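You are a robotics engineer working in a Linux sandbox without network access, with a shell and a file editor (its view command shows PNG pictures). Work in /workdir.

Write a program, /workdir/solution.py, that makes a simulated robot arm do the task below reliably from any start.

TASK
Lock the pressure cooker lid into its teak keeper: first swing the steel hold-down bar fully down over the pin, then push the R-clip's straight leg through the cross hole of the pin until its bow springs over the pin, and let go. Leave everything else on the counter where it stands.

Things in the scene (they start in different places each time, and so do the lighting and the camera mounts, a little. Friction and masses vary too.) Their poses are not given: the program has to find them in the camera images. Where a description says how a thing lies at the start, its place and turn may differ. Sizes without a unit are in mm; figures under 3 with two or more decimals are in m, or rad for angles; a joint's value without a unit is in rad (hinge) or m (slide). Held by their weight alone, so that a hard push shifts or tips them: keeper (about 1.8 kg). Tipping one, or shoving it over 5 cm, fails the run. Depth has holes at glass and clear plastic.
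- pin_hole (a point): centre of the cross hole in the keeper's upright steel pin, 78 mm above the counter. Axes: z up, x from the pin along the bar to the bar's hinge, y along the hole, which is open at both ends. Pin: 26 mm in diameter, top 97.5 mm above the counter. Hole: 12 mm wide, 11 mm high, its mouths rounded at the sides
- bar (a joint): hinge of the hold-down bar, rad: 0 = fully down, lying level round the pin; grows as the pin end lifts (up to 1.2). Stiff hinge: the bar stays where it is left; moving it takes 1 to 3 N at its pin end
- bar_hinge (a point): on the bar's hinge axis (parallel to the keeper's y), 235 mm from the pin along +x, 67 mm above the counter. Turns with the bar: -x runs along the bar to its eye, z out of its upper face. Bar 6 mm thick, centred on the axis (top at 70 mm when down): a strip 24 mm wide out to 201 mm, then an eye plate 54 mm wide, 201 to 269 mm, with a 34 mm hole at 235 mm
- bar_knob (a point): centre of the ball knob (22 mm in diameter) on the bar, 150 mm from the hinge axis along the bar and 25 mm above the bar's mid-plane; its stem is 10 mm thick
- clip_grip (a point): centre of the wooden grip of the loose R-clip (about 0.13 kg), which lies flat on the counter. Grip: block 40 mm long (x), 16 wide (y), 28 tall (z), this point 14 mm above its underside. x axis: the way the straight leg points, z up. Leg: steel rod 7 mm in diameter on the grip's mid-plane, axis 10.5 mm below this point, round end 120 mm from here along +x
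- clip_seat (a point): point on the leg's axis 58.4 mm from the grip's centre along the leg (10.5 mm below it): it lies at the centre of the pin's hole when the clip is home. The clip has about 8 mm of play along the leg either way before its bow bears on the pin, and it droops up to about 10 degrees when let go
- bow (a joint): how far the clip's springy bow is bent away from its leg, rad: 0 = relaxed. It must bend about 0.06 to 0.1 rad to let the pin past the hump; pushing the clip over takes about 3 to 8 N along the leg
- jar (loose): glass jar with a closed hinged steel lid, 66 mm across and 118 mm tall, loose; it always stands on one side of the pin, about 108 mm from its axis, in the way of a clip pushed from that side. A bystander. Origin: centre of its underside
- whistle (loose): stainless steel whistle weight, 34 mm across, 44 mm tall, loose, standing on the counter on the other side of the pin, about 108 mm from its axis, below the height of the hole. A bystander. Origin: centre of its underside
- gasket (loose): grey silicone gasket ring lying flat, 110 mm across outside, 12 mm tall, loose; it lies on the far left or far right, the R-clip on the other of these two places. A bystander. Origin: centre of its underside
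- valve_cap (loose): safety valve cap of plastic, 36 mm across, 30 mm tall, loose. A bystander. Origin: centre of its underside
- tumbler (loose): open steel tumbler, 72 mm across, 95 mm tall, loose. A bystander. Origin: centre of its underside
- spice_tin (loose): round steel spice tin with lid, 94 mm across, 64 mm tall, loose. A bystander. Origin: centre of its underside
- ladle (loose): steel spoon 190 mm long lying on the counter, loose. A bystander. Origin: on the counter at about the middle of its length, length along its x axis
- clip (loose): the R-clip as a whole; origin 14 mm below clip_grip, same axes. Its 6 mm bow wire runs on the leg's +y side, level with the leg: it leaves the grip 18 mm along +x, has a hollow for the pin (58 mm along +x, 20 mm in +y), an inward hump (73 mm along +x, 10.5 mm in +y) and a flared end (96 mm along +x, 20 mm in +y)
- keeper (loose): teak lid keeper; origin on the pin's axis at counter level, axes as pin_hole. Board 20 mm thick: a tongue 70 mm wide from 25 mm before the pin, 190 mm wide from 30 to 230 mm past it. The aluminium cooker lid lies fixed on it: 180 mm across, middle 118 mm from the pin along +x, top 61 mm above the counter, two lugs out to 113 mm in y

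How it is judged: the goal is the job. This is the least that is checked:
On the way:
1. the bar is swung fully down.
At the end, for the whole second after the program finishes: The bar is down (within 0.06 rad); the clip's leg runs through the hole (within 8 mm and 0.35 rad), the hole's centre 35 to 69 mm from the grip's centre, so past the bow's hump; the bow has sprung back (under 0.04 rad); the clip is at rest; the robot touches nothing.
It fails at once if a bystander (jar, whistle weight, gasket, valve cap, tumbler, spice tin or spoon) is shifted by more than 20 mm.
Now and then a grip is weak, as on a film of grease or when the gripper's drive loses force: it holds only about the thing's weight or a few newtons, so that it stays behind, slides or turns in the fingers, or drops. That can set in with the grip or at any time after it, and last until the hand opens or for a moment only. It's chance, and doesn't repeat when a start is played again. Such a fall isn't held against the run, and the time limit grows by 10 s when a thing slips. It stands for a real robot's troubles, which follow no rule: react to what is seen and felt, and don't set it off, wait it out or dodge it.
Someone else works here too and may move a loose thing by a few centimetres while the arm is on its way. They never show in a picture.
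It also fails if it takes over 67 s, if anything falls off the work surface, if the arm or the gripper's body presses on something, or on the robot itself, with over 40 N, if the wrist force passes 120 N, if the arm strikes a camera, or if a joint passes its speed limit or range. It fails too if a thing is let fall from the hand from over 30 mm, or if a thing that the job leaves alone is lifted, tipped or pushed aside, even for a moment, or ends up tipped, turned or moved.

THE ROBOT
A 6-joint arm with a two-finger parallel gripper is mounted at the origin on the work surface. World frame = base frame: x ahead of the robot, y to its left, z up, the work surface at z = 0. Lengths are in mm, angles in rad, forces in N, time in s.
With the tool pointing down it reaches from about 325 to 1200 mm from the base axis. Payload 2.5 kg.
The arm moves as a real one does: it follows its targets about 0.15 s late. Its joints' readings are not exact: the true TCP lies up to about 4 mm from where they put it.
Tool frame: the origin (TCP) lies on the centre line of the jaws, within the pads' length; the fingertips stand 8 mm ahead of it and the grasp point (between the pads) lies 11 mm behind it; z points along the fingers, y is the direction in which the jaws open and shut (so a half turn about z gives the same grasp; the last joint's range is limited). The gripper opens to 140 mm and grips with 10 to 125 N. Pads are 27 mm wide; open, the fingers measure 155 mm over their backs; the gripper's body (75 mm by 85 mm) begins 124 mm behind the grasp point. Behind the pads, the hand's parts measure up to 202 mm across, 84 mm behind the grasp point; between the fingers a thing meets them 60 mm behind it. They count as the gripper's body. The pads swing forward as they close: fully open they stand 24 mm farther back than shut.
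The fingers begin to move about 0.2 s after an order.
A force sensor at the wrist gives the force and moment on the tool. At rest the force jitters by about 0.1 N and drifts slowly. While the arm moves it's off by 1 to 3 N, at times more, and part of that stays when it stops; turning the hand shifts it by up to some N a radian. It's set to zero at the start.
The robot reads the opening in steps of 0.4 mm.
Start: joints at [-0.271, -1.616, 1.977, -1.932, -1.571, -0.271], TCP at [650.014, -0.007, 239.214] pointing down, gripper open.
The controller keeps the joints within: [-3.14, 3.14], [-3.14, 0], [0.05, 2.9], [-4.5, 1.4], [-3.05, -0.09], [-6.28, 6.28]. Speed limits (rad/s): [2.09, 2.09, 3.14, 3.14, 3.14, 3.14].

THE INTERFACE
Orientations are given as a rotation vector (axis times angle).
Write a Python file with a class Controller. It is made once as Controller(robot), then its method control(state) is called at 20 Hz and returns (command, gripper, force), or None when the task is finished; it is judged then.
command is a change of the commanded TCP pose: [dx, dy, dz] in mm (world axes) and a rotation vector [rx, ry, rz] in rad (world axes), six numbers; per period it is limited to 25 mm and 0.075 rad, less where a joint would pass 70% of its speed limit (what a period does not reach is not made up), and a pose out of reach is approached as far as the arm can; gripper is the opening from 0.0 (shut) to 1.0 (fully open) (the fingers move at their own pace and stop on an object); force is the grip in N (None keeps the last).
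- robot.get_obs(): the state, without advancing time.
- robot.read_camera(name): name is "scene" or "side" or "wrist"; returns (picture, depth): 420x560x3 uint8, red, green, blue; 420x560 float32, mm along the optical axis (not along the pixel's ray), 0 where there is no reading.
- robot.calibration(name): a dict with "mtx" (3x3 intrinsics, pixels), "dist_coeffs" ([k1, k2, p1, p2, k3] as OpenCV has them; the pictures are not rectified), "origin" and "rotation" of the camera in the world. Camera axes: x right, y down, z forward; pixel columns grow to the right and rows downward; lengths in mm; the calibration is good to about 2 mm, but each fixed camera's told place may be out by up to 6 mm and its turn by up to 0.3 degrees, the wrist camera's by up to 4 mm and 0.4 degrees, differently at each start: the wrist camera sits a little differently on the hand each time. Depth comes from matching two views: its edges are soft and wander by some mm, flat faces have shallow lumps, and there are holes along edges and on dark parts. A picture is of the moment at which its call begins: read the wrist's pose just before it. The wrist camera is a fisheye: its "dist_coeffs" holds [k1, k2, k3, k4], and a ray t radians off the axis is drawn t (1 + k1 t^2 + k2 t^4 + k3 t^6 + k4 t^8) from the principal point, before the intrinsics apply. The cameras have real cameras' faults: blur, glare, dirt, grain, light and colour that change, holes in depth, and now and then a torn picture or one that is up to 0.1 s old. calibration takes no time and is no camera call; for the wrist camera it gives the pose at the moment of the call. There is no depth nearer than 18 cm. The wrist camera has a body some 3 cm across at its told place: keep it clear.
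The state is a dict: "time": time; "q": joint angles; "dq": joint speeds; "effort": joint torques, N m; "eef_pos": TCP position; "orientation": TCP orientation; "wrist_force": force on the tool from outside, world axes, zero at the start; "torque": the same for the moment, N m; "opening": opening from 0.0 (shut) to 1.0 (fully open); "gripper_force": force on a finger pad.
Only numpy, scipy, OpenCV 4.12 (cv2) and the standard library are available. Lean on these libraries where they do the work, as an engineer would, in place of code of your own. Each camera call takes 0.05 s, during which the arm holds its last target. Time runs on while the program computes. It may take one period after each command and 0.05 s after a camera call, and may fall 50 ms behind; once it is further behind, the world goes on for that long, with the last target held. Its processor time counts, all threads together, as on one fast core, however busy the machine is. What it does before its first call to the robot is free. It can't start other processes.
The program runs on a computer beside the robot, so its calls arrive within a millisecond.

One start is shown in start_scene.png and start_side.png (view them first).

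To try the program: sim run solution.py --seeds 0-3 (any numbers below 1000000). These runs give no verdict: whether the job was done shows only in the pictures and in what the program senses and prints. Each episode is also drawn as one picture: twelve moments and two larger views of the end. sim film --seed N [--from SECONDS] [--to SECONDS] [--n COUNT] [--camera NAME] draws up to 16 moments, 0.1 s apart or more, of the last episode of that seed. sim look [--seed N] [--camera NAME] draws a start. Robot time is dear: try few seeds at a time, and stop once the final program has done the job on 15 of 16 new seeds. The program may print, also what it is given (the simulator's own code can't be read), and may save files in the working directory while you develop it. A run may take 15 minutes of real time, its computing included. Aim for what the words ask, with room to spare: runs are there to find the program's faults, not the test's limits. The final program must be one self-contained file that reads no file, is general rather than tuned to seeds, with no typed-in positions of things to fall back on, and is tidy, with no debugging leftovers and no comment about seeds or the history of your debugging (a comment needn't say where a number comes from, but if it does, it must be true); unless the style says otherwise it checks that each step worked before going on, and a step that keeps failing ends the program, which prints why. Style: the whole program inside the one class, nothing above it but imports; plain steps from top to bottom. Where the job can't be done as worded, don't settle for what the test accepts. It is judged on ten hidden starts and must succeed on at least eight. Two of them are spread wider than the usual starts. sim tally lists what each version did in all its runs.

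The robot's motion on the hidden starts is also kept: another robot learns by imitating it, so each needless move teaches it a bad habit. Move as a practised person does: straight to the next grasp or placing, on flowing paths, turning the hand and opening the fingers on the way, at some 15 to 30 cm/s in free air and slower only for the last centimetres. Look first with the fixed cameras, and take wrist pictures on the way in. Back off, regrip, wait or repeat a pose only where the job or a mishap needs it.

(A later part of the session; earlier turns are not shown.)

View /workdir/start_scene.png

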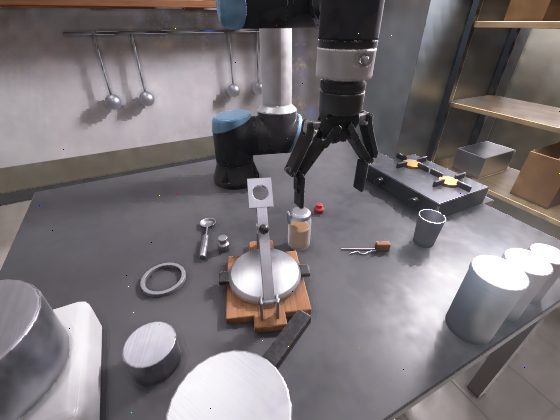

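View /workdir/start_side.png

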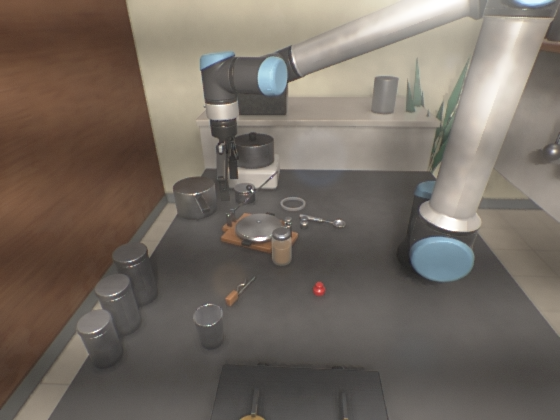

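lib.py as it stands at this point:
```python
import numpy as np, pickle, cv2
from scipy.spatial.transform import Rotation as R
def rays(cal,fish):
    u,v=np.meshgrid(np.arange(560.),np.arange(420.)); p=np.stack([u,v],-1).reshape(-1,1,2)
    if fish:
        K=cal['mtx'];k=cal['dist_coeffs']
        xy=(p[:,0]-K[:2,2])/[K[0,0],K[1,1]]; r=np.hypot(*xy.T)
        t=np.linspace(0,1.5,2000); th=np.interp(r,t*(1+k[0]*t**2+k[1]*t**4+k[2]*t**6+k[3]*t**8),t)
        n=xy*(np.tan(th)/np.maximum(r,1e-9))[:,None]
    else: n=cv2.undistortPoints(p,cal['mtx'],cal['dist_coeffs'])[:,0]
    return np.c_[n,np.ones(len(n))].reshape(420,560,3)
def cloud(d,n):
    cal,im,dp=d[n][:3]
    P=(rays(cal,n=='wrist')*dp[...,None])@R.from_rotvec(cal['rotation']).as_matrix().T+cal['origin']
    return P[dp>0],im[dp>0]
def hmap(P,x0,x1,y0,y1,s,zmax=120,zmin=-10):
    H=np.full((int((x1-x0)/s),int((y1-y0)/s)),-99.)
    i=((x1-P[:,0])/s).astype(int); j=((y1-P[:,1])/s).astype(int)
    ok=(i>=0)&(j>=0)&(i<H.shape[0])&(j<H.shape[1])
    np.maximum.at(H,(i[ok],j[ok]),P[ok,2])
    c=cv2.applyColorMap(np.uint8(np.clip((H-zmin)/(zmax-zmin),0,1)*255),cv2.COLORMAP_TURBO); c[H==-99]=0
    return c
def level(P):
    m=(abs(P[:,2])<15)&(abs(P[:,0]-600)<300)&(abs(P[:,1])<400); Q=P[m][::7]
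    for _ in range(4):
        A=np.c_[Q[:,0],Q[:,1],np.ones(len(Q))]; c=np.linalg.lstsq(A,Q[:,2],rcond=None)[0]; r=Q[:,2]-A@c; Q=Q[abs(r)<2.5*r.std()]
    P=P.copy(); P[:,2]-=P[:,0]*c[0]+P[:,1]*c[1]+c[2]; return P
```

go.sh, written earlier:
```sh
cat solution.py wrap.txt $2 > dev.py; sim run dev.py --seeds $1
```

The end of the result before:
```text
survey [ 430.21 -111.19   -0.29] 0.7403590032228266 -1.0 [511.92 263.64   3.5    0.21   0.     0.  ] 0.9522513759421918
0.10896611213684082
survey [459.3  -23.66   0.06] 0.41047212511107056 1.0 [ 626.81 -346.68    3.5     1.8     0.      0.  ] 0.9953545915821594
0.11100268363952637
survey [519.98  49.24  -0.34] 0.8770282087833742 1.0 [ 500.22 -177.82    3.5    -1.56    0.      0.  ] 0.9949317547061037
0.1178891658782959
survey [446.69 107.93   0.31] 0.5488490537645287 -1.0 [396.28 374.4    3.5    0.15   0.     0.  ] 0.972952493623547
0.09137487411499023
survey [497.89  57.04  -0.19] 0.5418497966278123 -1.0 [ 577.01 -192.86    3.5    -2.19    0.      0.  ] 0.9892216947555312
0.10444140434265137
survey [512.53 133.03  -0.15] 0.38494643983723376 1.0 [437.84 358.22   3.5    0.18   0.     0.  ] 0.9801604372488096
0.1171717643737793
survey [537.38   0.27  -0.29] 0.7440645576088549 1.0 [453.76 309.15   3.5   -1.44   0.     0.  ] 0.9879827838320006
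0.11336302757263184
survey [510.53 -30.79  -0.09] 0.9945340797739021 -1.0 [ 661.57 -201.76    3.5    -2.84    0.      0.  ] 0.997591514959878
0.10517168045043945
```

```bash
cd /workdir; bash go.sh 3; ls pics
```

```text
seed 3: ran (16.61 s, 0.16 s of it while the program computed)
  peaks (forces smoothed over 0.04 s; joint_speed as a share of its limit): {'wrist_N': 29.13, 'joint_speed': 0.53}; upsets: ['clip was moved 25 mm at 4.0 s']
  printed:
    survey [459.373 -23.807   0.06 ] 0.4089886332403265 1.0 [ 626.716 -347.004    3.5      1.787    0.       0.   ] 0.9987421124591752
      K 0.05 [463.091 -26.088   0.053] 0.41 0.97 2.8478756155024474
    bar True [508.849 -23.76   77.96 ] [-10.3    2.45  24.34]
      K 3.85 [464.19  -27.231   0.056] -0.0 0.98 3.458910639742621
      C [ 627.555 -350.571    3.5      1.781    0.       0.   ] 1.0
      K 4.4 [464.433 -27.576   0.055] -0.001 0.97 3.423362303337869
      C [ 614.952 -329.469    3.5      1.774    0.       0.   ] 0.9056006351130373
      K 4.95 [456.444 -38.514   0.09 ] -0.001 0.99 1.5519283901095506
      C [ 618.555 -334.742    3.5      1.824    0.       0.   ] 1.0
      K 5.25 [465.241 -27.919   0.055] 0.0 0.99 2.053205788972685
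      C [ 615.91  -329.87     3.5      1.781    0.       0.   ] 1.0
      K 5.65 [464.644 -27.475   0.053] 0.0 0.99 1.8853757721060005
      C [ 615.7   -329.642    3.5      1.781    0.       0.   ] 1.0
      K 5.9 [464.626 -27.536   0.052] 0.0 0.99 1.8484833961837486
      C [ 615.889 -329.622    3.5      1.783    0.       0.   ] 1.0
      K 6.5 [465.764 -28.138   0.055] 0.0 0.99 1.7140126100355544
      C [ 616.131 -329.53     3.5      1.787    0.       0.   ] 1.0
      K 7.35 [466.411 -27.882   0.054] 0.0 0.99 1.6920912844999836
      G [ -0.073   1.147 -10.566  -0.002  -0.001   0.   ] 1.0999999999999999 rel [ 131.753 -309.468    3.287    1.727   -0.002    0.001]
      K 7.7 [465.297 -28.131   0.055] 0.0 0.99 1.7332799063247364
      G [ -0.307   1.09  -10.74   -0.002   0.      0.   ] 1.0999999999999999 rel [ 132.066 -308.94    11.576    1.727   -0.003    0.002]
      K 8.1 [464.85  -27.372   0.052] 0.0 0.99 2.0003332675987657
      G [ -0.345   1.02  -10.801  -0.002   0.      0.   ] 1.0999999999999999 rel [ 133.975 -309.801   74.137    1.73    -0.002    0.002]
      K 8.7 [465.08  -28.105   0.056] -0.001 0.97 2.3642369263395127
      G [ -0.264   1.109 -10.653  -0.003   0.003  -0.   ] 1.0999999999999999 rel [ 105.201 -278.951  145.057    1.692    0.002    0.001]
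      K 9.25 [464.987 -28.146   0.054] -0.001 0.97 3.0817919052142337
      G [ -0.273   1.283 -10.674  -0.005   0.001   0.   ] 1.0999999999999999 rel [  23.976 -186.583  142.887    1.597   -0.      -0.   ]
      K 9.5 [464.939 -28.219   0.053] -0.001 0.98 3.2128657523284336
      G [ -0.219   1.016 -10.73   -0.002   0.      0.   ] 1.0999999999999999 rel [   3.442 -161.175  132.798    1.577   -0.002   -0.001]
      K 10.2 [464.983 -28.467   0.054] -0.001 0.97 3.155605423455111
      G [ -0.301   1.11  -10.668  -0.003   0.001   0.   ] 1.0999999999999999 rel [  -0.302 -147.776   78.499    1.569    0.001    0.   ]
      K 10.35 [464.843 -28.343   0.054] -0.001 0.97 3.1658082249312693
      G [ -0.291   0.813 -10.703   0.002   0.001   0.   ] 1.0999999999999999 rel [   0.204 -147.862   77.997    1.574    0.001    0.   ]
      K 10.45 [464.963 -28.301   0.054] -0.001 0.97 3.155775102919737
      G [ -0.275   1.061 -10.766  -0.002   0.001   0.   ] 1.0999999999999999 rel [  -0.151 -147.75    77.897    1.571    0.       0.   ]
      K 11.2 [464.932 -28.282   0.053] -0.001 0.98 3.1812193954104835
      G [ -0.156   1.004 -10.685  -0.      0.001  -0.   ] 1.0999999999999999 rel [   0.18  -140.946   77.972    1.573    0.001    0.   ]
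      K 11.75 [464.906 -28.308   0.053] -0.001 0.97 3.2550003229854365
      G [ -0.305   0.913 -10.632   0.      0.001   0.   ] 1.0499999999999998 rel [   0.13  -126.264   77.947    1.573    0.001    0.   ]
      K 12.35 [464.86  -28.388   0.056] 0.025 0.96 3.275219220201292
      G [ -0.15    1.057 -10.93   -0.001  -0.003   0.   ] 0.9381125306008624 rel [  -0.51  -106.657   77.59     1.566   -0.005    0.   ]
      K 12.9 [464.745 -28.357   0.054] 0.026 0.95 3.321687106605614
      G [ -0.267   0.983 -10.743   0.013   0.      0.   ] 0.9639780114352557 rel [ -0.024 -82.031  77.805   1.584   0.      0.   ]
      K 13.55 [464.544 -28.249   0.053] 0.026 0.94 3.392853198518437
      G [ -0.313   0.999 -10.635   0.      0.002   0.   ] 0.9592591192866322 rel [  0.127 -58.648  77.947   1.559   0.002   0.   ]
    stopped False
      K 15.2 [464.629 -28.405   0.055] 0.025 0.95 3.5594756042592763
      G [ -0.313   0.999 -10.635   0.      0.002   0.   ] 0 rel [  0.212 -58.165 137.566   1.557   0.002  -0.001]
    tag 7310 t 15.2
seed 3 drawn, picture: /workdir/pics/film_9_3.png
1 run
all_scene.png
all_side.png
all_wrist.png
d.png
film_9_3.png
```

View /workdir/pics/film_9_3.png

```bash
cd /workdir; cat > lg.py <<'E'
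import sys; from lib import *
np.set_printoptions(precision=2,suppress=True,linewidth=200)
log,fr=pickle.load(open(f'data/r{sys.argv[1]}.pk','rb'))
for a,b in zip(sys.argv[2::2],sys.argv[3::2]):
  for st,out,sent in log:
    if float(a)<=st['time']<=float(b): print('%.2f'%st['time'],st['eef_pos'],sent[:5],st['wrist_force'],st['torque'],'%.3f %.1f'%(st['opening'],st['gripper_force']))
E
python3 lg.py 7310 0 4 6.4 7.8 10.6 15.2
cat > fr.py <<'E'
import sys; from lib import *
log,fr=pickle.load(open(f'data/r{sys.argv[1]}.pk','rb'))
o=[]
for t in sys.argv[2:]:
    n,cal,im,dp,st=min([f for f in fr if f[0]=='wrist'],key=lambda f:abs(f[4]['time']-float(t)))
    c=cv2.applyColorMap(np.uint8(np.clip((dp-175)*2.5,0,255)),cv2.COLORMAP_TURBO); c[dp==0]=0
    s=np.s_[60:330,170:400]
    o.append(np.vstack([im[s][...,::-1],c[s]]))
cv2.imwrite('pics/d.png',cv2.resize(np.hstack(o),None,fx=2,fy=2,interpolation=0))
E
python3 fr.py 7310 7.35 10.4 13.5 15.2
```

View /workdir/pics/d.png

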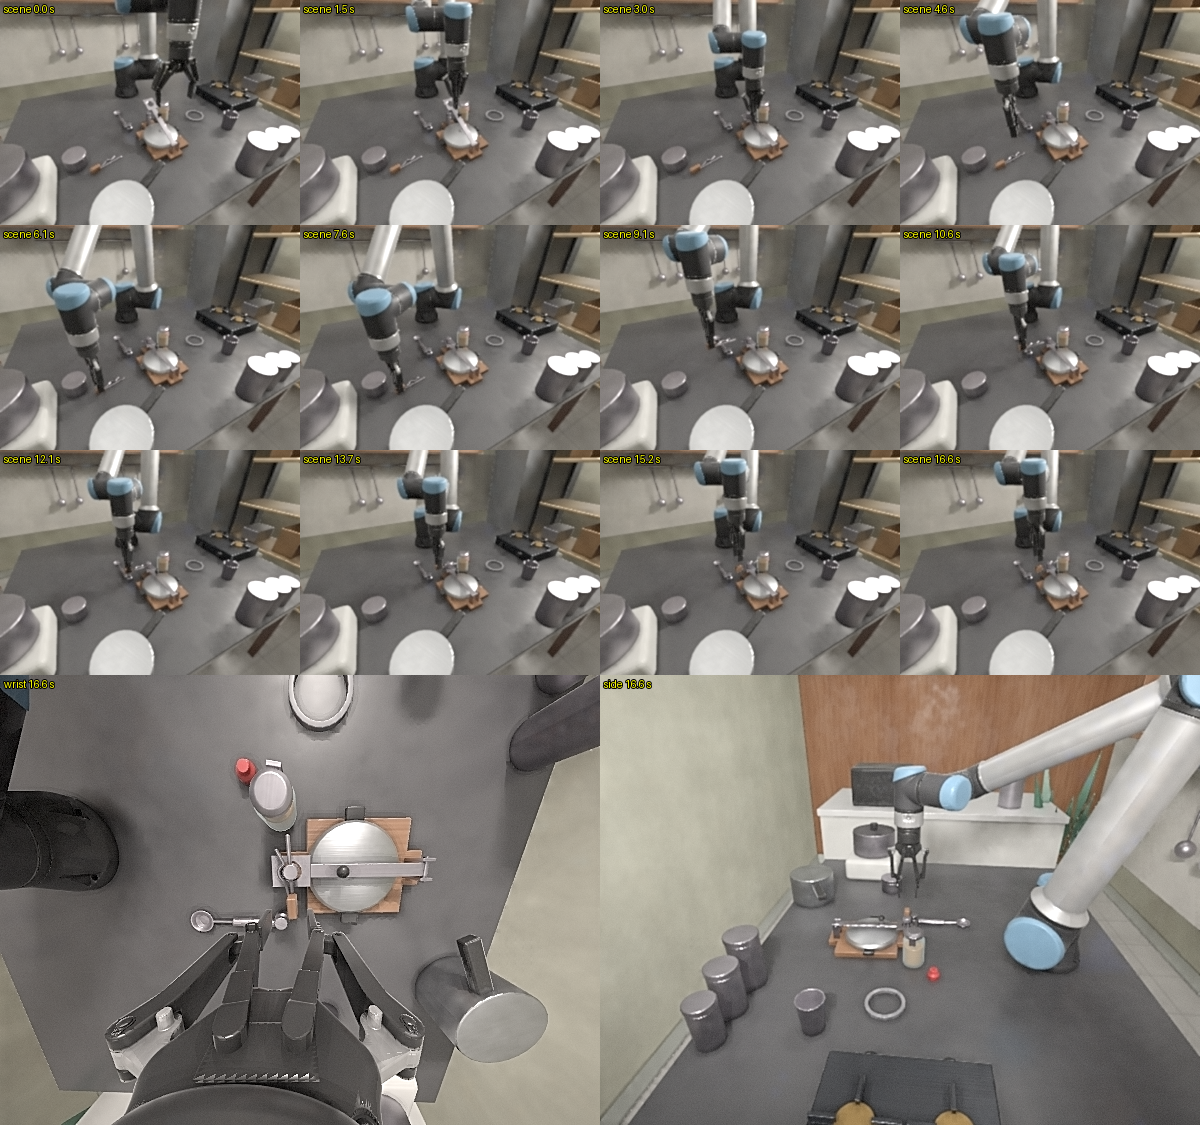

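```text
0.05 [650.01  -0.01 239.21] [649.69  -0.07 239.05   0.    -0.  ] [ 0.07 -0.09  0.25] [-0.01  0.    0.  ] 0.999 0.0
0.30 [650.01  -0.01 239.21] [648.27  -0.36 238.35   0.    -0.  ] [ 0.03  0.07 -0.07] [ 0.01 -0.01  0.  ] 0.999 0.0
0.35 [649.95  -0.07 239.18] [644.96  -1.02 236.71   0.    -0.  ] [0.12 0.06 0.08] [ 0.01 -0.03 -0.  ] 0.999 0.0
0.40 [649.57  -0.14 239.01] [639.44  -2.13 233.99   0.01  -0.  ] [0.48 0.11 0.17] [ 0.03 -0.08 -0.  ] 0.999 0.0
0.45 [648.43  -0.4  238.46] [632.05  -3.62 230.33   0.01  -0.  ] [0.72 0.08 0.12] [ 0.03 -0.13 -0.  ] 0.999 0.0
0.50 [645.95  -0.92 237.23] [623.55  -5.34 226.13   0.01  -0.  ] [ 0.73 -0.62  0.28] [ 0.03 -0.17 -0.  ] 0.931 0.0
0.55 [641.85  -1.78 235.21] [614.73  -7.11 221.77   0.02  -0.  ] [1.55 0.56 0.9 ] [ 0.04 -0.17 -0.01] 0.839 0.0
0.60 [636.12  -2.98 232.4 ] [605.91  -8.89 217.4    0.02  -0.  ] [0.68 1.   0.69] [ 0.03 -0.14 -0.  ] 0.751 0.0
0.65 [629.06  -4.42 228.92] [597.09 -10.67 213.04   0.03  -0.  ] [0.94 0.39 0.3 ] [ 0.02 -0.08 -0.  ] 0.662 0.0
0.70 [621.15  -6.01 225.01] [588.27 -12.45 208.68   0.03  -0.  ] [0.64 0.55 0.2 ] [ 0.   -0.05 -0.01] 0.571 0.0
0.75 [612.78  -7.7  220.88] [579.44 -14.22 204.32   0.03  -0.  ] [0.22 0.1  0.3 ] [ 0.   -0.03 -0.  ] 0.483 0.0
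0.80 [604.18  -9.43 216.64] [570.62 -16.   199.96   0.04  -0.  ] [-0.16  0.54 -1.42] [ 0.   -0.01 -0.  ] 0.394 0.0
0.85 [595.46 -11.19 212.35] [562.01 -17.73 195.7    0.04  -0.  ] [ 0.23  2.09 -0.72] [ 0.   -0.01  0.01] 0.306 0.0
0.90 [586.69 -12.96 208.02] [554.23 -19.3  191.85   0.05  -0.  ] [ 0.44  1.26 -0.71] [-0.  0.  0.] 0.215 0.0
0.95 [577.93 -14.72 203.7 ] [548.05 -20.55 188.8    0.05  -0.  ] [ 0.06  0.06 -0.38] [0.   0.03 0.  ] 0.126 0.0
1.00 [569.38 -16.42 199.46] [543.97 -21.37 186.78   0.05  -0.  ] [-0.46  0.34 -0.59] [-0.02  0.06 -0.  ] 0.038 0.0
1.05 [561.44 -17.97 195.51] [541.78 -21.79 185.57   0.05  -0.  ] [-0.85  0.43 -1.67] [-0.03  0.11  0.01] 0.000 0.0
1.10 [554.61 -19.28 192.1 ] [540.62 -21.96 184.49   0.05  -0.  ] [-0.47 -0.02 -0.98] [-0.04  0.16 -0.  ] 0.000 0.0
1.15 [549.29 -20.28 189.41] [539.5  -22.04 182.76   0.05   0.  ] [-1.38  0.13 -0.77] [-0.04  0.16 -0.  ] 0.000 0.0
1.20 [545.55 -20.98 187.4 ] [537.84 -22.13 179.96   0.05   0.  ] [-0.74 -0.34 -0.56] [-0.03  0.12 -0.  ] 0.000 0.0
1.25 [543.09 -21.48 185.82] [535.7  -22.24 176.24   0.05   0.  ] [-0.4  -0.22  0.45] [-0.02  0.06  0.01] 0.000 0.0
1.30 [541.14 -21.79 183.96] [533.39 -22.36 172.09   0.05   0.  ] [-0.22 -0.36  0.28] [-0.    0.01 -0.  ] 0.000 0.0
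1.35 [539.33 -22.01 181.58] [531.15 -22.48 167.87   0.05   0.  ] [-0.08 -0.31  1.04] [ 0.   -0.02 -0.  ] 0.000 0.0
1.40 [537.3  -22.16 178.47] [529.08 -22.59 163.72   0.05   0.  ] [ 0.34 -0.28  0.01] [-0.   -0.02 -0.  ] 0.000 0.0
1.45 [535.23 -22.3  174.94] [527.14 -22.69 159.63   0.05   0.  ] [ 0.81 -0.34  0.46] [-0.   -0.   -0.01] 0.000 0.0
1.50 [533.08 -22.42 171.07] [525.31 -22.79 155.5    0.05   0.  ] [-0.53 -0.12 -0.72] [-0.01 -0.    0.  ] 0.000 0.0
1.55 [530.95 -22.53 167.04] [523.54 -22.88 151.29   0.05   0.  ] [ 0.29 -0.99 -0.16] [0.01 0.01 0.01] 0.000 0.0
1.60 [528.93 -22.63 162.97] [521.89 -22.97 147.08   0.05   0.  ] [-0.49 -0.54  1.01] [-0.01  0.02 -0.  ] 0.000 0.0
1.65 [527.01 -22.73 158.85] [520.33 -23.05 142.83   0.05   0.  ] [-0.13  0.12  2.16] [ 0.02 -0.25 -0.  ] 0.000 1.4
1.70 [525.22 -22.84 154.74] [518.86 -23.13 138.51   0.05   0.  ] [0.44 0.06 1.42] [ 0.01 -0.06  0.01] 0.000 0.3
1.75 [523.5  -22.94 150.56] [517.49 -23.2  134.2    0.05   0.  ] [ 0.6  -0.61  1.04] [ 0.   -0.05 -0.  ] 0.000 0.3
1.80 [521.86 -23.02 146.33] [516.22 -23.27 129.86   0.05   0.  ] [ 0.33 -0.28  0.28] [-0.02 -0.07 -0.01] 0.000 0.2
1.85 [520.32 -23.11 142.07] [515.04 -23.33 125.45   0.05   0.  ] [ 0.   -0.91  0.61] [-0.01 -0.08 -0.01] 0.000 0.2
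1.90 [518.87 -23.19 137.77] [513.96 -23.39 121.05   0.05   0.  ] [ 0.22 -0.72 -0.35] [-0.02 -0.09  0.  ] 0.000 0.2
1.95 [517.53 -23.26 133.45] [512.99 -23.44 116.64   0.05   0.  ] [ 0.66 -1.22  0.57] [-0.03 -0.11 -0.  ] 0.000 0.2
2.00 [516.27 -23.33 129.09] [512.1  -23.49 112.16   0.05   0.  ] [0.   0.12 0.87] [-0.03 -0.11  0.  ] 0.000 0.2
2.05 [515.12 -23.39 124.7 ] [511.32 -23.53 107.7    0.05   0.  ] [-0.42  0.09  0.48] [-0.04 -0.12  0.01] 0.000 0.2
2.10 [514.06 -23.45 120.29] [510.64 -23.57 103.23   0.05   0.  ] [-0.53 -0.29  0.6 ] [-0.05 -0.13  0.  ] 0.000 0.2
2.15 [513.1  -23.5  115.81] [510.06 -23.6   98.7    0.05   0.  ] [-0.2   0.02  0.78] [-0.05 -0.14  0.  ] 0.000 0.2
2.20 [512.24 -23.55 111.39] [509.58 -23.62  94.37   0.05   0.  ] [0.39 0.24 0.17] [-0.04 -0.15  0.01] 0.000 0.2
2.25 [511.49 -23.59 106.94] [509.23 -23.64  90.63   0.05   0.  ] [0.69 0.07 0.59] [-0.04 -0.15 -0.  ] 0.000 0.2
2.30 [510.83 -23.63 102.5 ] [508.99 -23.65  87.75   0.05   0.  ] [ 1.2  -0.44  0.19] [-0.04 -0.15  0.  ] 0.000 0.2
2.35 [510.3  -23.67  98.24] [508.86 -23.66  85.84   0.05   0.  ] [0.74 0.32 0.07] [-0.04 -0.13  0.  ] 0.000 0.2
2.40 [509.75 -23.66  94.28] [508.8  -23.66  84.68   0.05   0.  ] [ 0.06 -0.37  1.2 ] [-0.04 -0.11 -0.  ] 0.000 0.2
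2.45 [509.34 -23.64  90.95] [508.79 -23.67  83.87   0.05   0.  ] [ 0.03 -0.45  0.05] [-0.03 -0.11 -0.01] 0.000 0.2
2.50 [509.08 -23.64  88.43] [508.78 -23.67  83.12   0.05   0.  ] [ 0.18 -0.66 -0.33] [-0.01 -0.1   0.  ] 0.000 0.2
2.55 [508.91 -23.64  86.51] [508.77 -23.67  82.37   0.05   0.  ] [-0.08 -0.24  0.21] [-0.02 -0.12 -0.01] 0.000 0.2
2.60 [508.84 -23.65  85.14] [508.77 -23.67  81.62   0.05   0.  ] [ 0.18 -0.01 -0.34] [ 0.   -0.09 -0.  ] 0.000 0.2
2.65 [508.81 -23.66  84.06] [508.76 -23.67  80.87   0.05   0.  ] [ 0.31  0.32 -0.28] [ 0.02 -0.   -0.  ] 0.000 0.2
2.70 [508.79 -23.66  83.15] [508.75 -23.67  80.12   0.05   0.  ] [-0.26  0.24 -0.26] [ 0.03  0.06 -0.  ] 0.000 0.2
2.75 [508.77 -23.66  82.32] [508.74 -23.67  79.37   0.05   0.  ] [-0.4   0.04  0.19] [0.03 0.1  0.01] 0.000 0.2
2.80 [508.75 -23.67  81.52] [508.74 -23.67  78.62   0.05   0.  ] [-0.25 -0.37 -0.01] [ 0.03  0.12 -0.01] 0.000 0.2
2.85 [508.74 -23.67  80.75] [508.73 -23.67  77.87   0.05   0.  ] [-0.09 -0.11  0.37] [ 0.01  0.14 -0.  ] 0.000 0.2
2.90 [508.73 -23.67  79.99] [508.72 -23.67  77.12   0.05   0.  ] [-0.42  0.01  0.17] [0.01 0.13 0.  ] 0.000 0.2
2.95 [508.73 -23.67  79.24] [508.71 -23.67  76.37   0.05   0.  ] [-0.56  0.02  0.07] [0.01 0.14 0.01] 0.000 0.2
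3.00 [508.72 -23.67  78.49] [508.71 -23.67  75.62   0.05   0.  ] [-0.69 -0.09  0.29] [0.01 0.14 0.01] 0.000 0.2
3.05 [508.85 -23.76  77.96] [508.85 -23.76  78.33   0.05  -0.  ] [-10.3    2.45  24.34] [0.88 3.52 0.01] 0.000 12.5
3.10 [509.34 -23.99  77.82] [508.85 -23.76  79.94   0.05  -0.  ] [-11.08   2.21  31.24] [0.9  3.78 0.03] 0.000 15.8
3.15 [509.57 -24.09  78.  ] [508.85 -23.76  83.69   0.05  -0.  ] [-7.15  1.84 20.3 ] [0.69 2.57 0.04] 0.000 10.3
3.20 [509.36 -23.96  78.46] [508.85 -23.76  89.94   0.05  -0.  ] [ 0.32 -0.2  -0.56] [-0.02 -0.05 -0.  ] 0.000 0.0
3.25 [508.86 -23.76  79.57] [508.85 -23.76  98.33   0.05  -0.  ] [ 0.11 -0.13 -1.55] [ 0.01  0.02 -0.  ] 0.000 0.0
3.30 [508.63 -23.68  82.33] [508.85 -23.76 107.96   0.05  -0.  ] [ 0.23 -0.23 -1.65] [-0.  0. -0.] 0.000 0.0
3.35 [508.56 -23.66  86.99] [508.85 -23.76 117.85   0.05  -0.  ] [-0.24 -0.46 -1.89] [-0.    0.01  0.  ] 0.000 0.0
3.40 [508.6  -23.68  93.51] [509.02 -24.24 127.11   0.06  -0.  ] [-0.5  -0.3  -1.61] [-0.   -0.   -0.01] 0.000 0.0
3.45 [508.72 -23.73 101.5 ] [509.79 -26.35 134.83   0.07  -0.  ] [-1.09  0.25 -0.91] [0. 0. 0.] 0.000 0.0
3.50 [508.92 -23.9  110.31] [511.58 -31.24 140.26   0.09  -0.  ] [-0.74 -0.09 -0.16] [0.04 0.02 0.  ] 0.000 0.0
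3.55 [509.28 -24.53 119.15] [514.55 -39.39 143.25   0.14  -0.  ] [-1.02  2.    0.67] [ 0.12  0.05 -0.01] 0.000 0.0
3.60 [510.04 -26.31 127.18] [518.54 -50.33 144.33   0.2   -0.  ] [-1.26  1.38  1.22] [ 0.19  0.07 -0.  ] 0.000 0.0
3.65 [511.47 -29.99 133.74] [523.12 -62.9  144.39   0.26  -0.  ] [-0.07  1.08  1.34] [ 0.24  0.09 -0.01] 0.071 0.0
3.70 [513.76 -36.06 138.45] [527.88 -75.95 144.19   0.33  -0.  ] [0.07 1.89 1.03] [ 0.24  0.1  -0.01] 0.159 0.0
3.75 [516.9  -44.49 141.33] [532.64 -88.99 143.99   0.4   -0.  ] [-1.08  1.43  1.17] [ 0.19  0.08 -0.01] 0.248 0.0
3.80 [520.72 -54.83 142.94] [ 537.39 -102.04  143.79    0.47   -0.  ] [0.46 2.22 0.14] [ 0.12  0.05 -0.01] 0.298 0.0
3.85 [524.96 -66.41 143.67] [ 542.15 -115.09  143.59    0.54   -0.  ] [-0.65 -0.22  0.14] [ 0.08  0.04 -0.  ] 0.301 0.0
3.95 [533.11 -88.92 143.99] [ 546.91 -128.16  143.39    0.61   -0.  ] [ 0.74 -1.08  0.49] [-0.17 -0.07  0.  ] 0.301 0.0
4.00 [536.16 -97.7  143.87] [ 551.67 -141.25  143.18    0.68   -0.  ] [-0.27 -0.17  0.71] [ 0.14  0.06 -0.  ] 0.301 0.0
6.40 [ 615.77 -329.57   18.21] [ 615.89 -329.62   16.      1.78    0.  ] [ 0.12  0.37 -0.9 ] [-0.01 -0.    0.  ] 0.301 0.0
6.45 [ 615.77 -329.55   17.14] [ 615.89 -329.62   16.      1.78    0.  ] [-0.29 -0.22 -0.22] [-0. -0.  0.] 0.301 0.0
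6.50 [ 615.79 -329.56   16.55] [ 615.89 -329.62   16.      1.78    0.  ] [-0.31  0.07 -0.21] [-0.   -0.    0.01] 0.301 0.0
6.60 [ 615.85 -329.59   16.12] [ 615.89 -329.62   16.      1.78    0.  ] [-0.32  0.04  0.24] [-0.01  0.01 -0.01] 0.301 0.0
6.65 [ 615.87 -329.61   16.05] [ 615.89 -329.62   16.      1.78    0.  ] [-0.19  0.03  0.03] [-0.01  0.01 -0.  ] 0.301 0.0
6.70 [ 615.87 -329.61   16.02] [ 615.89 -329.62   16.      1.78    0.  ] [-0.34 -0.02  0.26] [-0.01  0.   -0.01] 0.301 0.0
6.75 [ 615.88 -329.62   16.01] [ 615.89 -329.62   16.      1.78    0.  ] [-0.14  0.21  0.02] [0.01 0.   0.  ] 0.301 0.0
6.80 [ 615.88 -329.62   16.  ] [ 615.89 -329.62   16.      1.78    0.  ] [-0.31 -0.3   0.07] [-0.    0.01  0.  ] 0.230 0.0
6.85 [ 615.89 -329.62   16.  ] [ 615.89 -329.62   16.      1.78    0.  ] [-0.34  0.   -0.04] [-0.01  0.    0.  ] 0.142 0.0
6.90 [ 616.23 -329.88   16.4 ] [ 615.89 -329.62   16.      1.78    0.  ] [ 0.98 -0.87 -0.35] [-0.13 -0.24 -0.01] 0.094 60.1
6.95 [ 616.18 -329.86   16.33] [ 615.89 -329.62   16.      1.78    0.  ] [0.06 0.18 3.21] [ 0.05 -0.15  0.02] 0.094 60.6
7.00 [ 616.18 -329.86   16.33] [ 615.89 -329.62   16.      1.78    0.  ] [ 0.28 -0.17  3.57] [ 0.01 -0.15  0.02] 0.094 60.6
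7.05 [ 616.18 -329.86   16.33] [ 615.89 -329.62   16.      1.78    0.  ] [0.18 0.1  3.68] [-0.01 -0.15  0.  ] 0.094 60.6
7.10 [ 616.18 -329.86   16.33] [ 615.89 -329.62   16.      1.78    0.  ] [0.01 0.1  3.63] [ 0.   -0.15  0.01] 0.094 60.6
7.15 [ 616.18 -329.86   16.33] [ 615.89 -329.62   16.      1.78    0.  ] [ 0.27 -0.02  3.51] [ 0.   -0.15  0.  ] 0.094 60.6
7.20 [ 616.18 -329.86   16.33] [ 615.89 -329.62   16.      1.78    0.  ] [0.1  0.04 3.58] [ 0.01 -0.15  0.02] 0.094 60.6
7.25 [ 616.18 -329.86   16.33] [ 615.89 -329.62   16.      1.78    0.  ] [ 0.35 -0.09  3.41] [-0.   -0.14  0.01] 0.094 60.6
7.30 [ 616.18 -329.86   16.33] [ 615.89 -329.62   16.      1.78    0.  ] [0.2  0.06 3.48] [ 0.   -0.15  0.02] 0.094 60.6
7.35 [ 616.18 -329.86   16.33] [ 615.89 -329.62   16.37    1.78    0.  ] [-0.01 -0.09  3.39] [ 0.01 -0.14  0.01] 0.094 60.6
7.45 [ 616.18 -329.86   16.33] [ 615.89 -329.62   17.98    1.78    0.  ] [ 0.31 -0.01  3.45] [-0.02 -0.18  0.02] 0.094 60.6
7.50 [ 616.14 -329.84   16.37] [ 615.89 -329.62   21.73    1.78    0.  ] [ 0.53 -0.4   0.92] [-0.1  -0.17 -0.  ] 0.094 60.4
7.55 [ 615.89 -329.63   16.58] [ 615.89 -329.62   27.98    1.78    0.  ] [-0.06 -0.   -2.59] [-0.06 -0.02  0.  ] 0.094 60.2
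7.60 [ 615.69 -329.46   17.68] [ 615.89 -329.62   36.37    1.78    0.  ] [-0.38 -0.18 -2.45] [-0.05 -0.02  0.  ] 0.094 60.2
7.65 [ 615.56 -329.36   20.35] [ 615.89 -329.62   46.      1.78    0.  ] [-0.56 -0.39 -2.89] [-0.06 -0.02  0.  ] 0.094 60.2
7.70 [ 615.5  -329.31   24.92] [ 615.89 -329.62   56.      1.78    0.  ] [-0.42 -0.56 -3.27] [-0.05 -0.01 -0.01] 0.094 60.2
7.80 [ 615.88 -329.62   37.78] [ 615.89 -329.62   66.      1.78    0.  ] [-0.4  -1.85 -0.34] [-0.1  -0.1   0.01] 0.094 60.2
10.60 [ 474.05 -175.26   91.93] [ 474.04 -174.13   92.02    1.63    0.  ] [-0.22 -0.15 -1.56] [-0.06 -0.02 -0.01] 0.094 60.1
10.65 [ 474.02 -174.98   91.92] [ 474.04 -174.     92.03    1.63    0.  ] [-0.61 -0.11 -1.96] [-0.06 -0.   -0.01] 0.094 60.1
10.70 [ 473.99 -174.66   91.91] [ 474.07 -173.96   92.05    1.63    0.  ] [-0.1  -0.2  -1.57] [-0.05 -0.01  0.  ] 0.094 60.1
10.75 [ 473.97 -174.37   91.91] [ 474.09 -173.9    92.06    1.63    0.  ] [-0.13 -0.07 -1.89] [-0.05 -0.    0.  ] 0.094 60.1
10.80 [ 473.96 -174.16   91.92] [ 474.09 -173.66   92.06    1.63    0.  ] [-0.34  0.05 -1.54] [-0.04  0.   -0.  ] 0.094 60.1
10.85 [ 473.96 -174.02   91.93] [ 474.06 -173.09   92.06    1.63    0.  ] [ 0.02 -0.15 -1.77] [-0.06 -0.    0.  ] 0.094 60.1
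10.90 [ 473.98 -173.88   91.94] [ 474.01 -172.16   92.06    1.63    0.  ] [-0.28 -0.48 -1.82] [-0.06  0.   -0.01] 0.094 60.1
10.95 [ 473.99 -173.65   91.95] [ 473.95 -170.9    92.06    1.63    0.  ] [-0.3  -0.06 -1.75] [-0.08  0.    0.  ] 0.094 60.1
11.00 [ 473.98 -173.21   91.95] [ 473.87 -169.46   92.06    1.63    0.  ] [ 0.21 -0.38 -1.68] [-0.08 -0.02  0.01] 0.094 60.1
11.05 [ 473.95 -172.5    91.96] [ 473.79 -167.96   92.05    1.63    0.  ] [-0.24 -0.24 -1.4 ] [-0.09 -0.    0.02] 0.094 60.1
11.10 [ 473.9  -171.52   91.96] [ 473.71 -166.46   92.05    1.63    0.  ] [-0.05 -0.29 -1.59] [-0.07  0.   -0.  ] 0.094 60.1
11.15 [ 473.83 -170.31   91.95] [ 473.63 -164.97   92.05    1.63    0.  ] [-0.01 -0.5  -1.72] [-0.08 -0.    0.  ] 0.094 60.1
11.20 [ 473.76 -168.97   91.95] [ 473.55 -163.47   92.05    1.63    0.  ] [-0.12  0.32 -1.45] [-0.07 -0.01  0.  ] 0.094 60.1
11.30 [ 473.61 -166.38   91.94] [ 473.46 -161.97   92.05    1.63    0.  ] [-0.39 -0.18 -2.15] [-0.03  0.   -0.  ] 0.094 60.1
11.35 [ 473.56 -165.37   91.94] [ 473.37 -160.47   92.04    1.63    0.  ] [-0.23 -0.03 -1.6 ] [-0.07 -0.01  0.  ] 0.094 60.1
11.40 [ 473.5  -164.23   91.95] [ 473.28 -158.98   92.04    1.63    0.  ] [-0.1  -0.07 -2.03] [-0.07 -0.    0.  ] 0.094 60.1
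11.45 [ 473.43 -162.93   91.94] [ 473.18 -157.48   92.03    1.63    0.  ] [-0.68  0.01 -1.65] [-0.06 -0.    0.  ] 0.094 60.1
11.50 [ 473.35 -161.54   91.94] [ 473.08 -155.98   92.02    1.63    0.  ] [-0.38 -0.01 -1.85] [-0.06 -0.01 -0.  ] 0.094 60.1
11.55 [ 473.26 -160.09   91.94] [ 472.98 -154.49   92.02    1.63   -0.  ] [-0.34 -0.2  -1.58] [-0.05  0.    0.  ] 0.094 60.1
11.60 [ 473.17 -158.61   91.93] [ 472.88 -152.99   92.01    1.63   -0.  ] [-0.2  -0.39 -1.81] [-0.05 -0.01  0.  ] 0.094 60.1
11.65 [ 473.08 -157.13   91.92] [ 472.78 -151.49   92.      1.62   -0.  ] [ 0.05 -0.49 -1.75] [-0.06 -0.01 -0.  ] 0.094 60.1
11.70 [ 472.98 -155.64   91.91] [ 472.68 -150.     91.99    1.62   -0.  ] [-0.25 -0.2  -1.47] [-0.06 -0.01  0.  ] 0.094 60.1
11.75 [ 472.87 -154.15   91.91] [ 472.58 -148.5    91.98    1.62   -0.  ] [-0.11 -0.22 -2.07] [-0.06 -0.01  0.  ] 0.094 60.1
11.85 [ 472.68 -151.45   91.88] [ 472.47 -147.02   91.98    1.62   -0.  ] [-0.12  0.04 -2.04] [-0.04  0.    0.  ] 0.094 60.1
11.90 [ 472.61 -150.43   91.89] [ 472.36 -145.54   91.97    1.62   -0.  ] [ 0.01 -0.33 -1.5 ] [-0.08 -0.    0.01] 0.094 60.1
11.95 [ 472.54 -149.27   91.89] [ 472.25 -143.97   91.96    1.62   -0.  ] [ 0.24  0.07 -1.98] [-0.08 -0.01  0.  ] 0.094 60.1
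12.00 [ 472.46 -147.98   91.88] [ 472.13 -142.2    91.96    1.62   -0.  ] [ 0.14  0.1  -1.8 ] [-0.07 -0.   -0.  ] 0.094 60.1
12.05 [ 472.35 -146.58   91.87] [ 472.01 -140.16   91.95    1.62   -0.  ] [-0.27 -0.46 -1.94] [-0.07 -0.01  0.  ] 0.094 60.1
12.10 [ 472.25 -145.06   91.87] [ 471.88 -137.88   91.95    1.62   -0.  ] [-0.44 -0.52 -1.25] [-0.07 -0.    0.  ] 0.094 60.1
12.15 [ 472.14 -143.38   91.86] [ 471.75 -135.43   91.95    1.62   -0.  ] [-0.26 -0.43 -1.4 ] [-0.08 -0.    0.01] 0.094 60.1
12.20 [ 472.02 -141.51   91.86] [ 471.62 -132.94   91.95    1.62   -0.  ] [-0.62 -0.54 -1.49] [-0.08 -0.    0.  ] 0.094 60.1
12.25 [ 471.9  -139.43   91.85] [ 471.49 -130.44   91.95    1.62   -0.  ] [-0.3  -0.3  -1.01] [-0.07 -0.01  0.01] 0.094 60.1
12.30 [ 471.77 -137.17   91.85] [ 471.35 -127.94   91.95    1.62   -0.  ] [-0.67 -0.14 -1.13] [-0.06 -0.01 -0.  ] 0.094 60.1
12.35 [ 471.64 -134.8    91.85] [ 471.22 -125.45   91.95    1.62   -0.  ] [-0.02 -0.01 -1.59] [-0.07 -0.01  0.01] 0.094 60.1
12.45 [ 471.38 -130.38   91.83] [ 471.09 -122.95   91.95    1.62   -0.  ] [-0.   -0.13 -1.85] [-0.02 -0.    0.  ] 0.094 60.1
12.50 [ 471.3  -128.69   91.84] [ 470.97 -120.45   91.96    1.62   -0.  ] [ 0.09 -0.46 -1.44] [-0.09 -0.    0.  ] 0.094 60.1
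12.55 [ 471.21 -126.78   91.85] [ 470.85 -117.96   91.97    1.62   -0.  ] [-0.26 -0.64 -1.39] [-0.09 -0.01  0.  ] 0.094 60.1
12.60 [ 471.1  -124.62   91.85] [ 470.73 -115.46   91.99    1.62   -0.  ] [-0.22 -0.3  -1.44] [-0.08 -0.01 -0.  ] 0.094 60.1
12.65 [ 470.97 -122.3    91.85] [ 470.62 -112.96   92.01    1.62    0.  ] [-0.13 -0.55 -1.45] [-0.06 -0.   -0.  ] 0.094 60.1
12.70 [ 470.86 -119.88   91.86] [ 470.5  -110.46   92.03    1.62    0.  ] [-0.23  0.31 -1.75] [-0.06 -0.01  0.  ] 0.094 60.1
12.75 [ 470.75 -117.42   91.87] [ 470.39 -107.97   92.05    1.63    0.  ] [-0.   -0.69 -1.71] [-0.07  0.01  0.01] 0.094 60.1
12.80 [ 470.62 -114.95   91.89] [ 470.28 -105.47   92.07    1.63    0.  ] [-0.65 -0.74 -1.55] [-0.2   0.18  0.06] 0.094 60.1
12.85 [ 470.47 -112.48   91.89] [ 470.17 -102.97   92.09    1.63    0.  ] [-1.26 -1.26 -1.99] [-0.35  0.33  0.09] 0.094 60.1
12.90 [ 470.32 -110.01   91.9 ] [ 470.05 -100.47   92.11    1.63    0.  ] [-1.08 -1.11 -1.88] [-0.53  0.53  0.15] 0.094 60.1
13.00 [ 469.99 -105.5    91.87] [469.92 -97.98  92.12   1.63   0.  ] [-2.6  -0.98 -1.82] [-0.46  0.88  0.2 ] 0.094 60.2
13.05 [ 469.89 -103.78   91.86] [469.77 -95.48  92.13   1.62   0.  ] [-2.66 -1.94 -1.64] [-0.65  0.97  0.23] 0.094 60.2
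13.10 [ 469.78 -101.88   91.88] [469.61 -93.01  92.13   1.62   0.  ] [-3.42 -2.35 -1.62] [-0.76  1.12  0.26] 0.094 60.2
13.15 [469.62 -99.65  91.85] [469.43 -90.67  92.12   1.62   0.  ] [-3.24 -0.76 -1.79] [-0.21  1.27  0.25] 0.094 60.2
13.20 [469.43 -97.22  91.79] [469.27 -88.69  92.1    1.62   0.  ] [-3.53  0.8  -1.68] [0.25 1.11 0.2 ] 0.094 60.2
13.25 [469.32 -94.76  91.77] [469.15 -87.27  92.09   1.61   0.  ] [-1.89  0.56 -1.93] [0.28 0.48 0.07] 0.094 60.1
13.30 [469.33 -92.54  91.88] [469.08 -86.44  92.09   1.61   0.  ] [-0.68 -0.55 -1.65] [-0.02 -0.03  0.01] 0.094 60.1
13.35 [469.28 -90.57  91.97] [469.05 -86.1   92.09   1.61   0.  ] [-0.2  -0.35 -0.71] [-0.02 -0.01  0.01] 0.094 60.1
13.40 [469.17 -88.9   91.98] [469.05 -86.03  92.09   1.61   0.  ] [-0.41 -0.09 -1.23] [-0.   -0.01 -0.  ] 0.094 60.1
13.45 [469.07 -87.68  91.98] [469.05 -86.03  92.09   1.61   0.  ] [-0.18  0.11 -1.59] [ 0.01 -0.01  0.  ] 0.094 60.1
13.50 [469.01 -86.9   91.98] [469.05 -86.03  92.09   1.61   0.  ] [ 0.03  0.42 -1.81] [-0.01  0.   -0.  ] 0.094 60.1
13.55 [468.97 -86.45  91.98] [469.05 -86.03  92.09   1.61   0.  ] [-0.35 -0.02 -1.75] [-0.02  0.    0.01] 0.094 60.1
13.65 [468.95 -86.09  91.98] [469.05 -86.03  92.09   1.61   0.  ] [ 0.14  0.08 -1.83] [-0.05 -0.01  0.  ] 0.094 60.1
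13.70 [468.95 -86.03  91.98] [469.05 -86.03  92.09   1.61   0.  ] [-0.08 -0.07 -1.67] [-0.05 -0.01 -0.  ] 0.094 60.1
13.75 [468.95 -86.    91.98] [469.05 -86.03  92.09   1.61   0.  ] [-0.13 -0.22 -1.52] [-0.05 -0.01 -0.  ] 0.094 60.1
13.80 [468.95 -85.99  91.98] [469.05 -86.03  92.09   1.61   0.  ] [-0.35 -0.22 -1.71] [-0.06  0.01  0.  ] 0.094 60.1
13.85 [468.98 -86.    92.01] [469.05 -86.03  92.09   1.61   0.  ] [-0.26 -0.41 -0.14] [-0.01 -0.01  0.01] 0.164 0.0
13.90 [469.03 -86.03  92.06] [469.05 -86.03  92.09   1.61   0.  ] [-0.27 -0.11 -0.18] [-0.  0. -0.] 0.253 0.0
13.95 [469.04 -86.03  92.08] [469.05 -86.03  92.09   1.61   0.  ] [-0.19  0.03 -0.11] [-0.01  0.01 -0.  ] 0.336 0.0
14.00 [469.05 -86.03  92.09] [469.05 -86.03  92.09   1.61   0.  ] [-0.38 -0.12 -0.06] [-0.01 -0.01  0.  ] 0.349 0.0
14.05 [469.05 -86.03  92.09] [469.05 -86.03  92.09   1.61   0.  ] [-0.02 -0.18 -0.16] [-0.01 -0.   -0.01] 0.349 0.0
14.10 [469.05 -86.03  92.08] [469.05 -86.03  92.09   1.61   0.  ] [-0.3  -0.06 -0.03] [ 0.    0.01 -0.  ] 0.349 0.0
14.15 [469.05 -86.03  92.09] [469.05 -86.03  92.09   1.61   0.  ] [-0.11 -0.1  -0.25] [-0.    0.01  0.01] 0.349 0.0
14.20 [469.05 -86.03  92.08] [469.05 -86.03  92.09   1.61   0.  ] [-0.24  0.07 -0.44] [-0. -0.  0.] 0.349 0.0
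14.25 [469.05 -86.03  92.09] [469.05 -86.03  92.09   1.61   0.  ] [-0.13  0.04 -0.24] [-0.  0. -0.] 0.349 0.0
14.30 [469.05 -86.03  92.08] [469.05 -86.03  92.36   1.61   0.  ] [-0.17 -0.23 -0.13] [-0.    0.01 -0.  ] 0.349 0.0
14.35 [469.05 -86.03  92.09] [469.05 -86.03  93.57   1.61   0.  ] [-0.03 -0.44 -0.2 ] [-0.   -0.01  0.01] 0.349 0.0
14.40 [469.04 -86.03  92.14] [469.05 -86.03  96.38   1.61   0.  ] [-0.14 -0.26 -0.45] [-0.01  0.    0.  ] 0.349 0.0
14.45 [468.97 -85.99  92.44] [469.05 -86.03 101.07   1.61   0.  ] [-0.32  0.11 -0.77] [ 0.    0.   -0.01] 0.349 0.0
14.50 [468.93 -85.97  93.4 ] [469.05 -86.03 107.36   1.61   0.  ] [-0.17  0.14 -1.01] [-0. -0. -0.] 0.349 0.0
14.55 [468.87 -85.93  95.46] [469.05 -86.03 114.59   1.61   0.  ] [-0.35 -0.12 -1.23] [-0.01  0.01  0.  ] 0.349 0.0
14.60 [468.83 -85.91  98.91] [469.05 -86.03 122.09   1.61   0.  ] [-0.38 -0.56 -1.21] [-0.    0.01  0.  ] 0.349 0.0
14.65 [468.85 -85.93 103.79] [469.05 -86.03 129.59   1.61   0.  ] [ 0.07 -0.87 -0.8 ] [-0.01  0.01 -0.  ] 0.349 0.0
14.70 [468.92 -85.97 109.79] [469.05 -86.03 136.81   1.61   0.  ] [-0.77  0.03 -0.55] [-0.    0.    0.01] 0.349 0.0
14.75 [469.02 -86.02 116.52] [469.05 -86.03 143.1    1.61   0.  ] [-0.31  1.25 -0.28] [-0.01 -0.01 -0.  ] 0.349 0.0
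14.80 [469.11 -86.07 123.6 ] [469.05 -86.03 147.79   1.61   0.  ] [-0.23 -0.68 -0.12] [-0.    0.01  0.  ] 0.349 0.0
14.85 [469.19 -86.12 130.62] [469.05 -86.03 150.6    1.61   0.  ] [-1.15 -1.13  0.62] [-0.01  0.    0.01] 0.349 0.0
14.90 [469.27 -86.16 137.1 ] [469.05 -86.03 151.81   1.61   0.  ] [-0.79 -0.63  0.24] [-0.    0.01  0.  ] 0.349 0.0
14.95 [469.33 -86.2  142.51] [469.05 -86.03 152.09   1.61   0.  ] [-0.35  0.21  0.7 ] [0.01 0.   0.  ] 0.349 0.0
15.00 [469.36 -86.21 146.54] [469.05 -86.03 152.09   1.61   0.  ] [-0.31  0.02  0.4 ] [-0.  0. -0.] 0.349 0.0
15.05 [469.34 -86.2  149.16] [469.05 -86.03 152.09   1.61   0.  ] [-0.7  -0.78  0.35] [-0.01  0.01  0.  ] 0.349 0.0
15.10 [469.29 -86.17 150.64] [469.05 -86.03 152.09   1.61   0.  ] [-0.27 -0.26  0.74] [-0.01  0.01  0.  ] 0.349 0.0
15.15 [469.21 -86.13 151.39] [469.05 -86.03 152.09   1.61   0.  ] [0.04 0.12 0.37] [-0.    0.01  0.  ] 0.349 0.0
15.20 [469.15 -86.09 151.76] [469.05 -86.03 152.09   1.61   0.  ] [-0.06 -0.2  -0.06] [0. 0. 0.] 0.349 0.0
```

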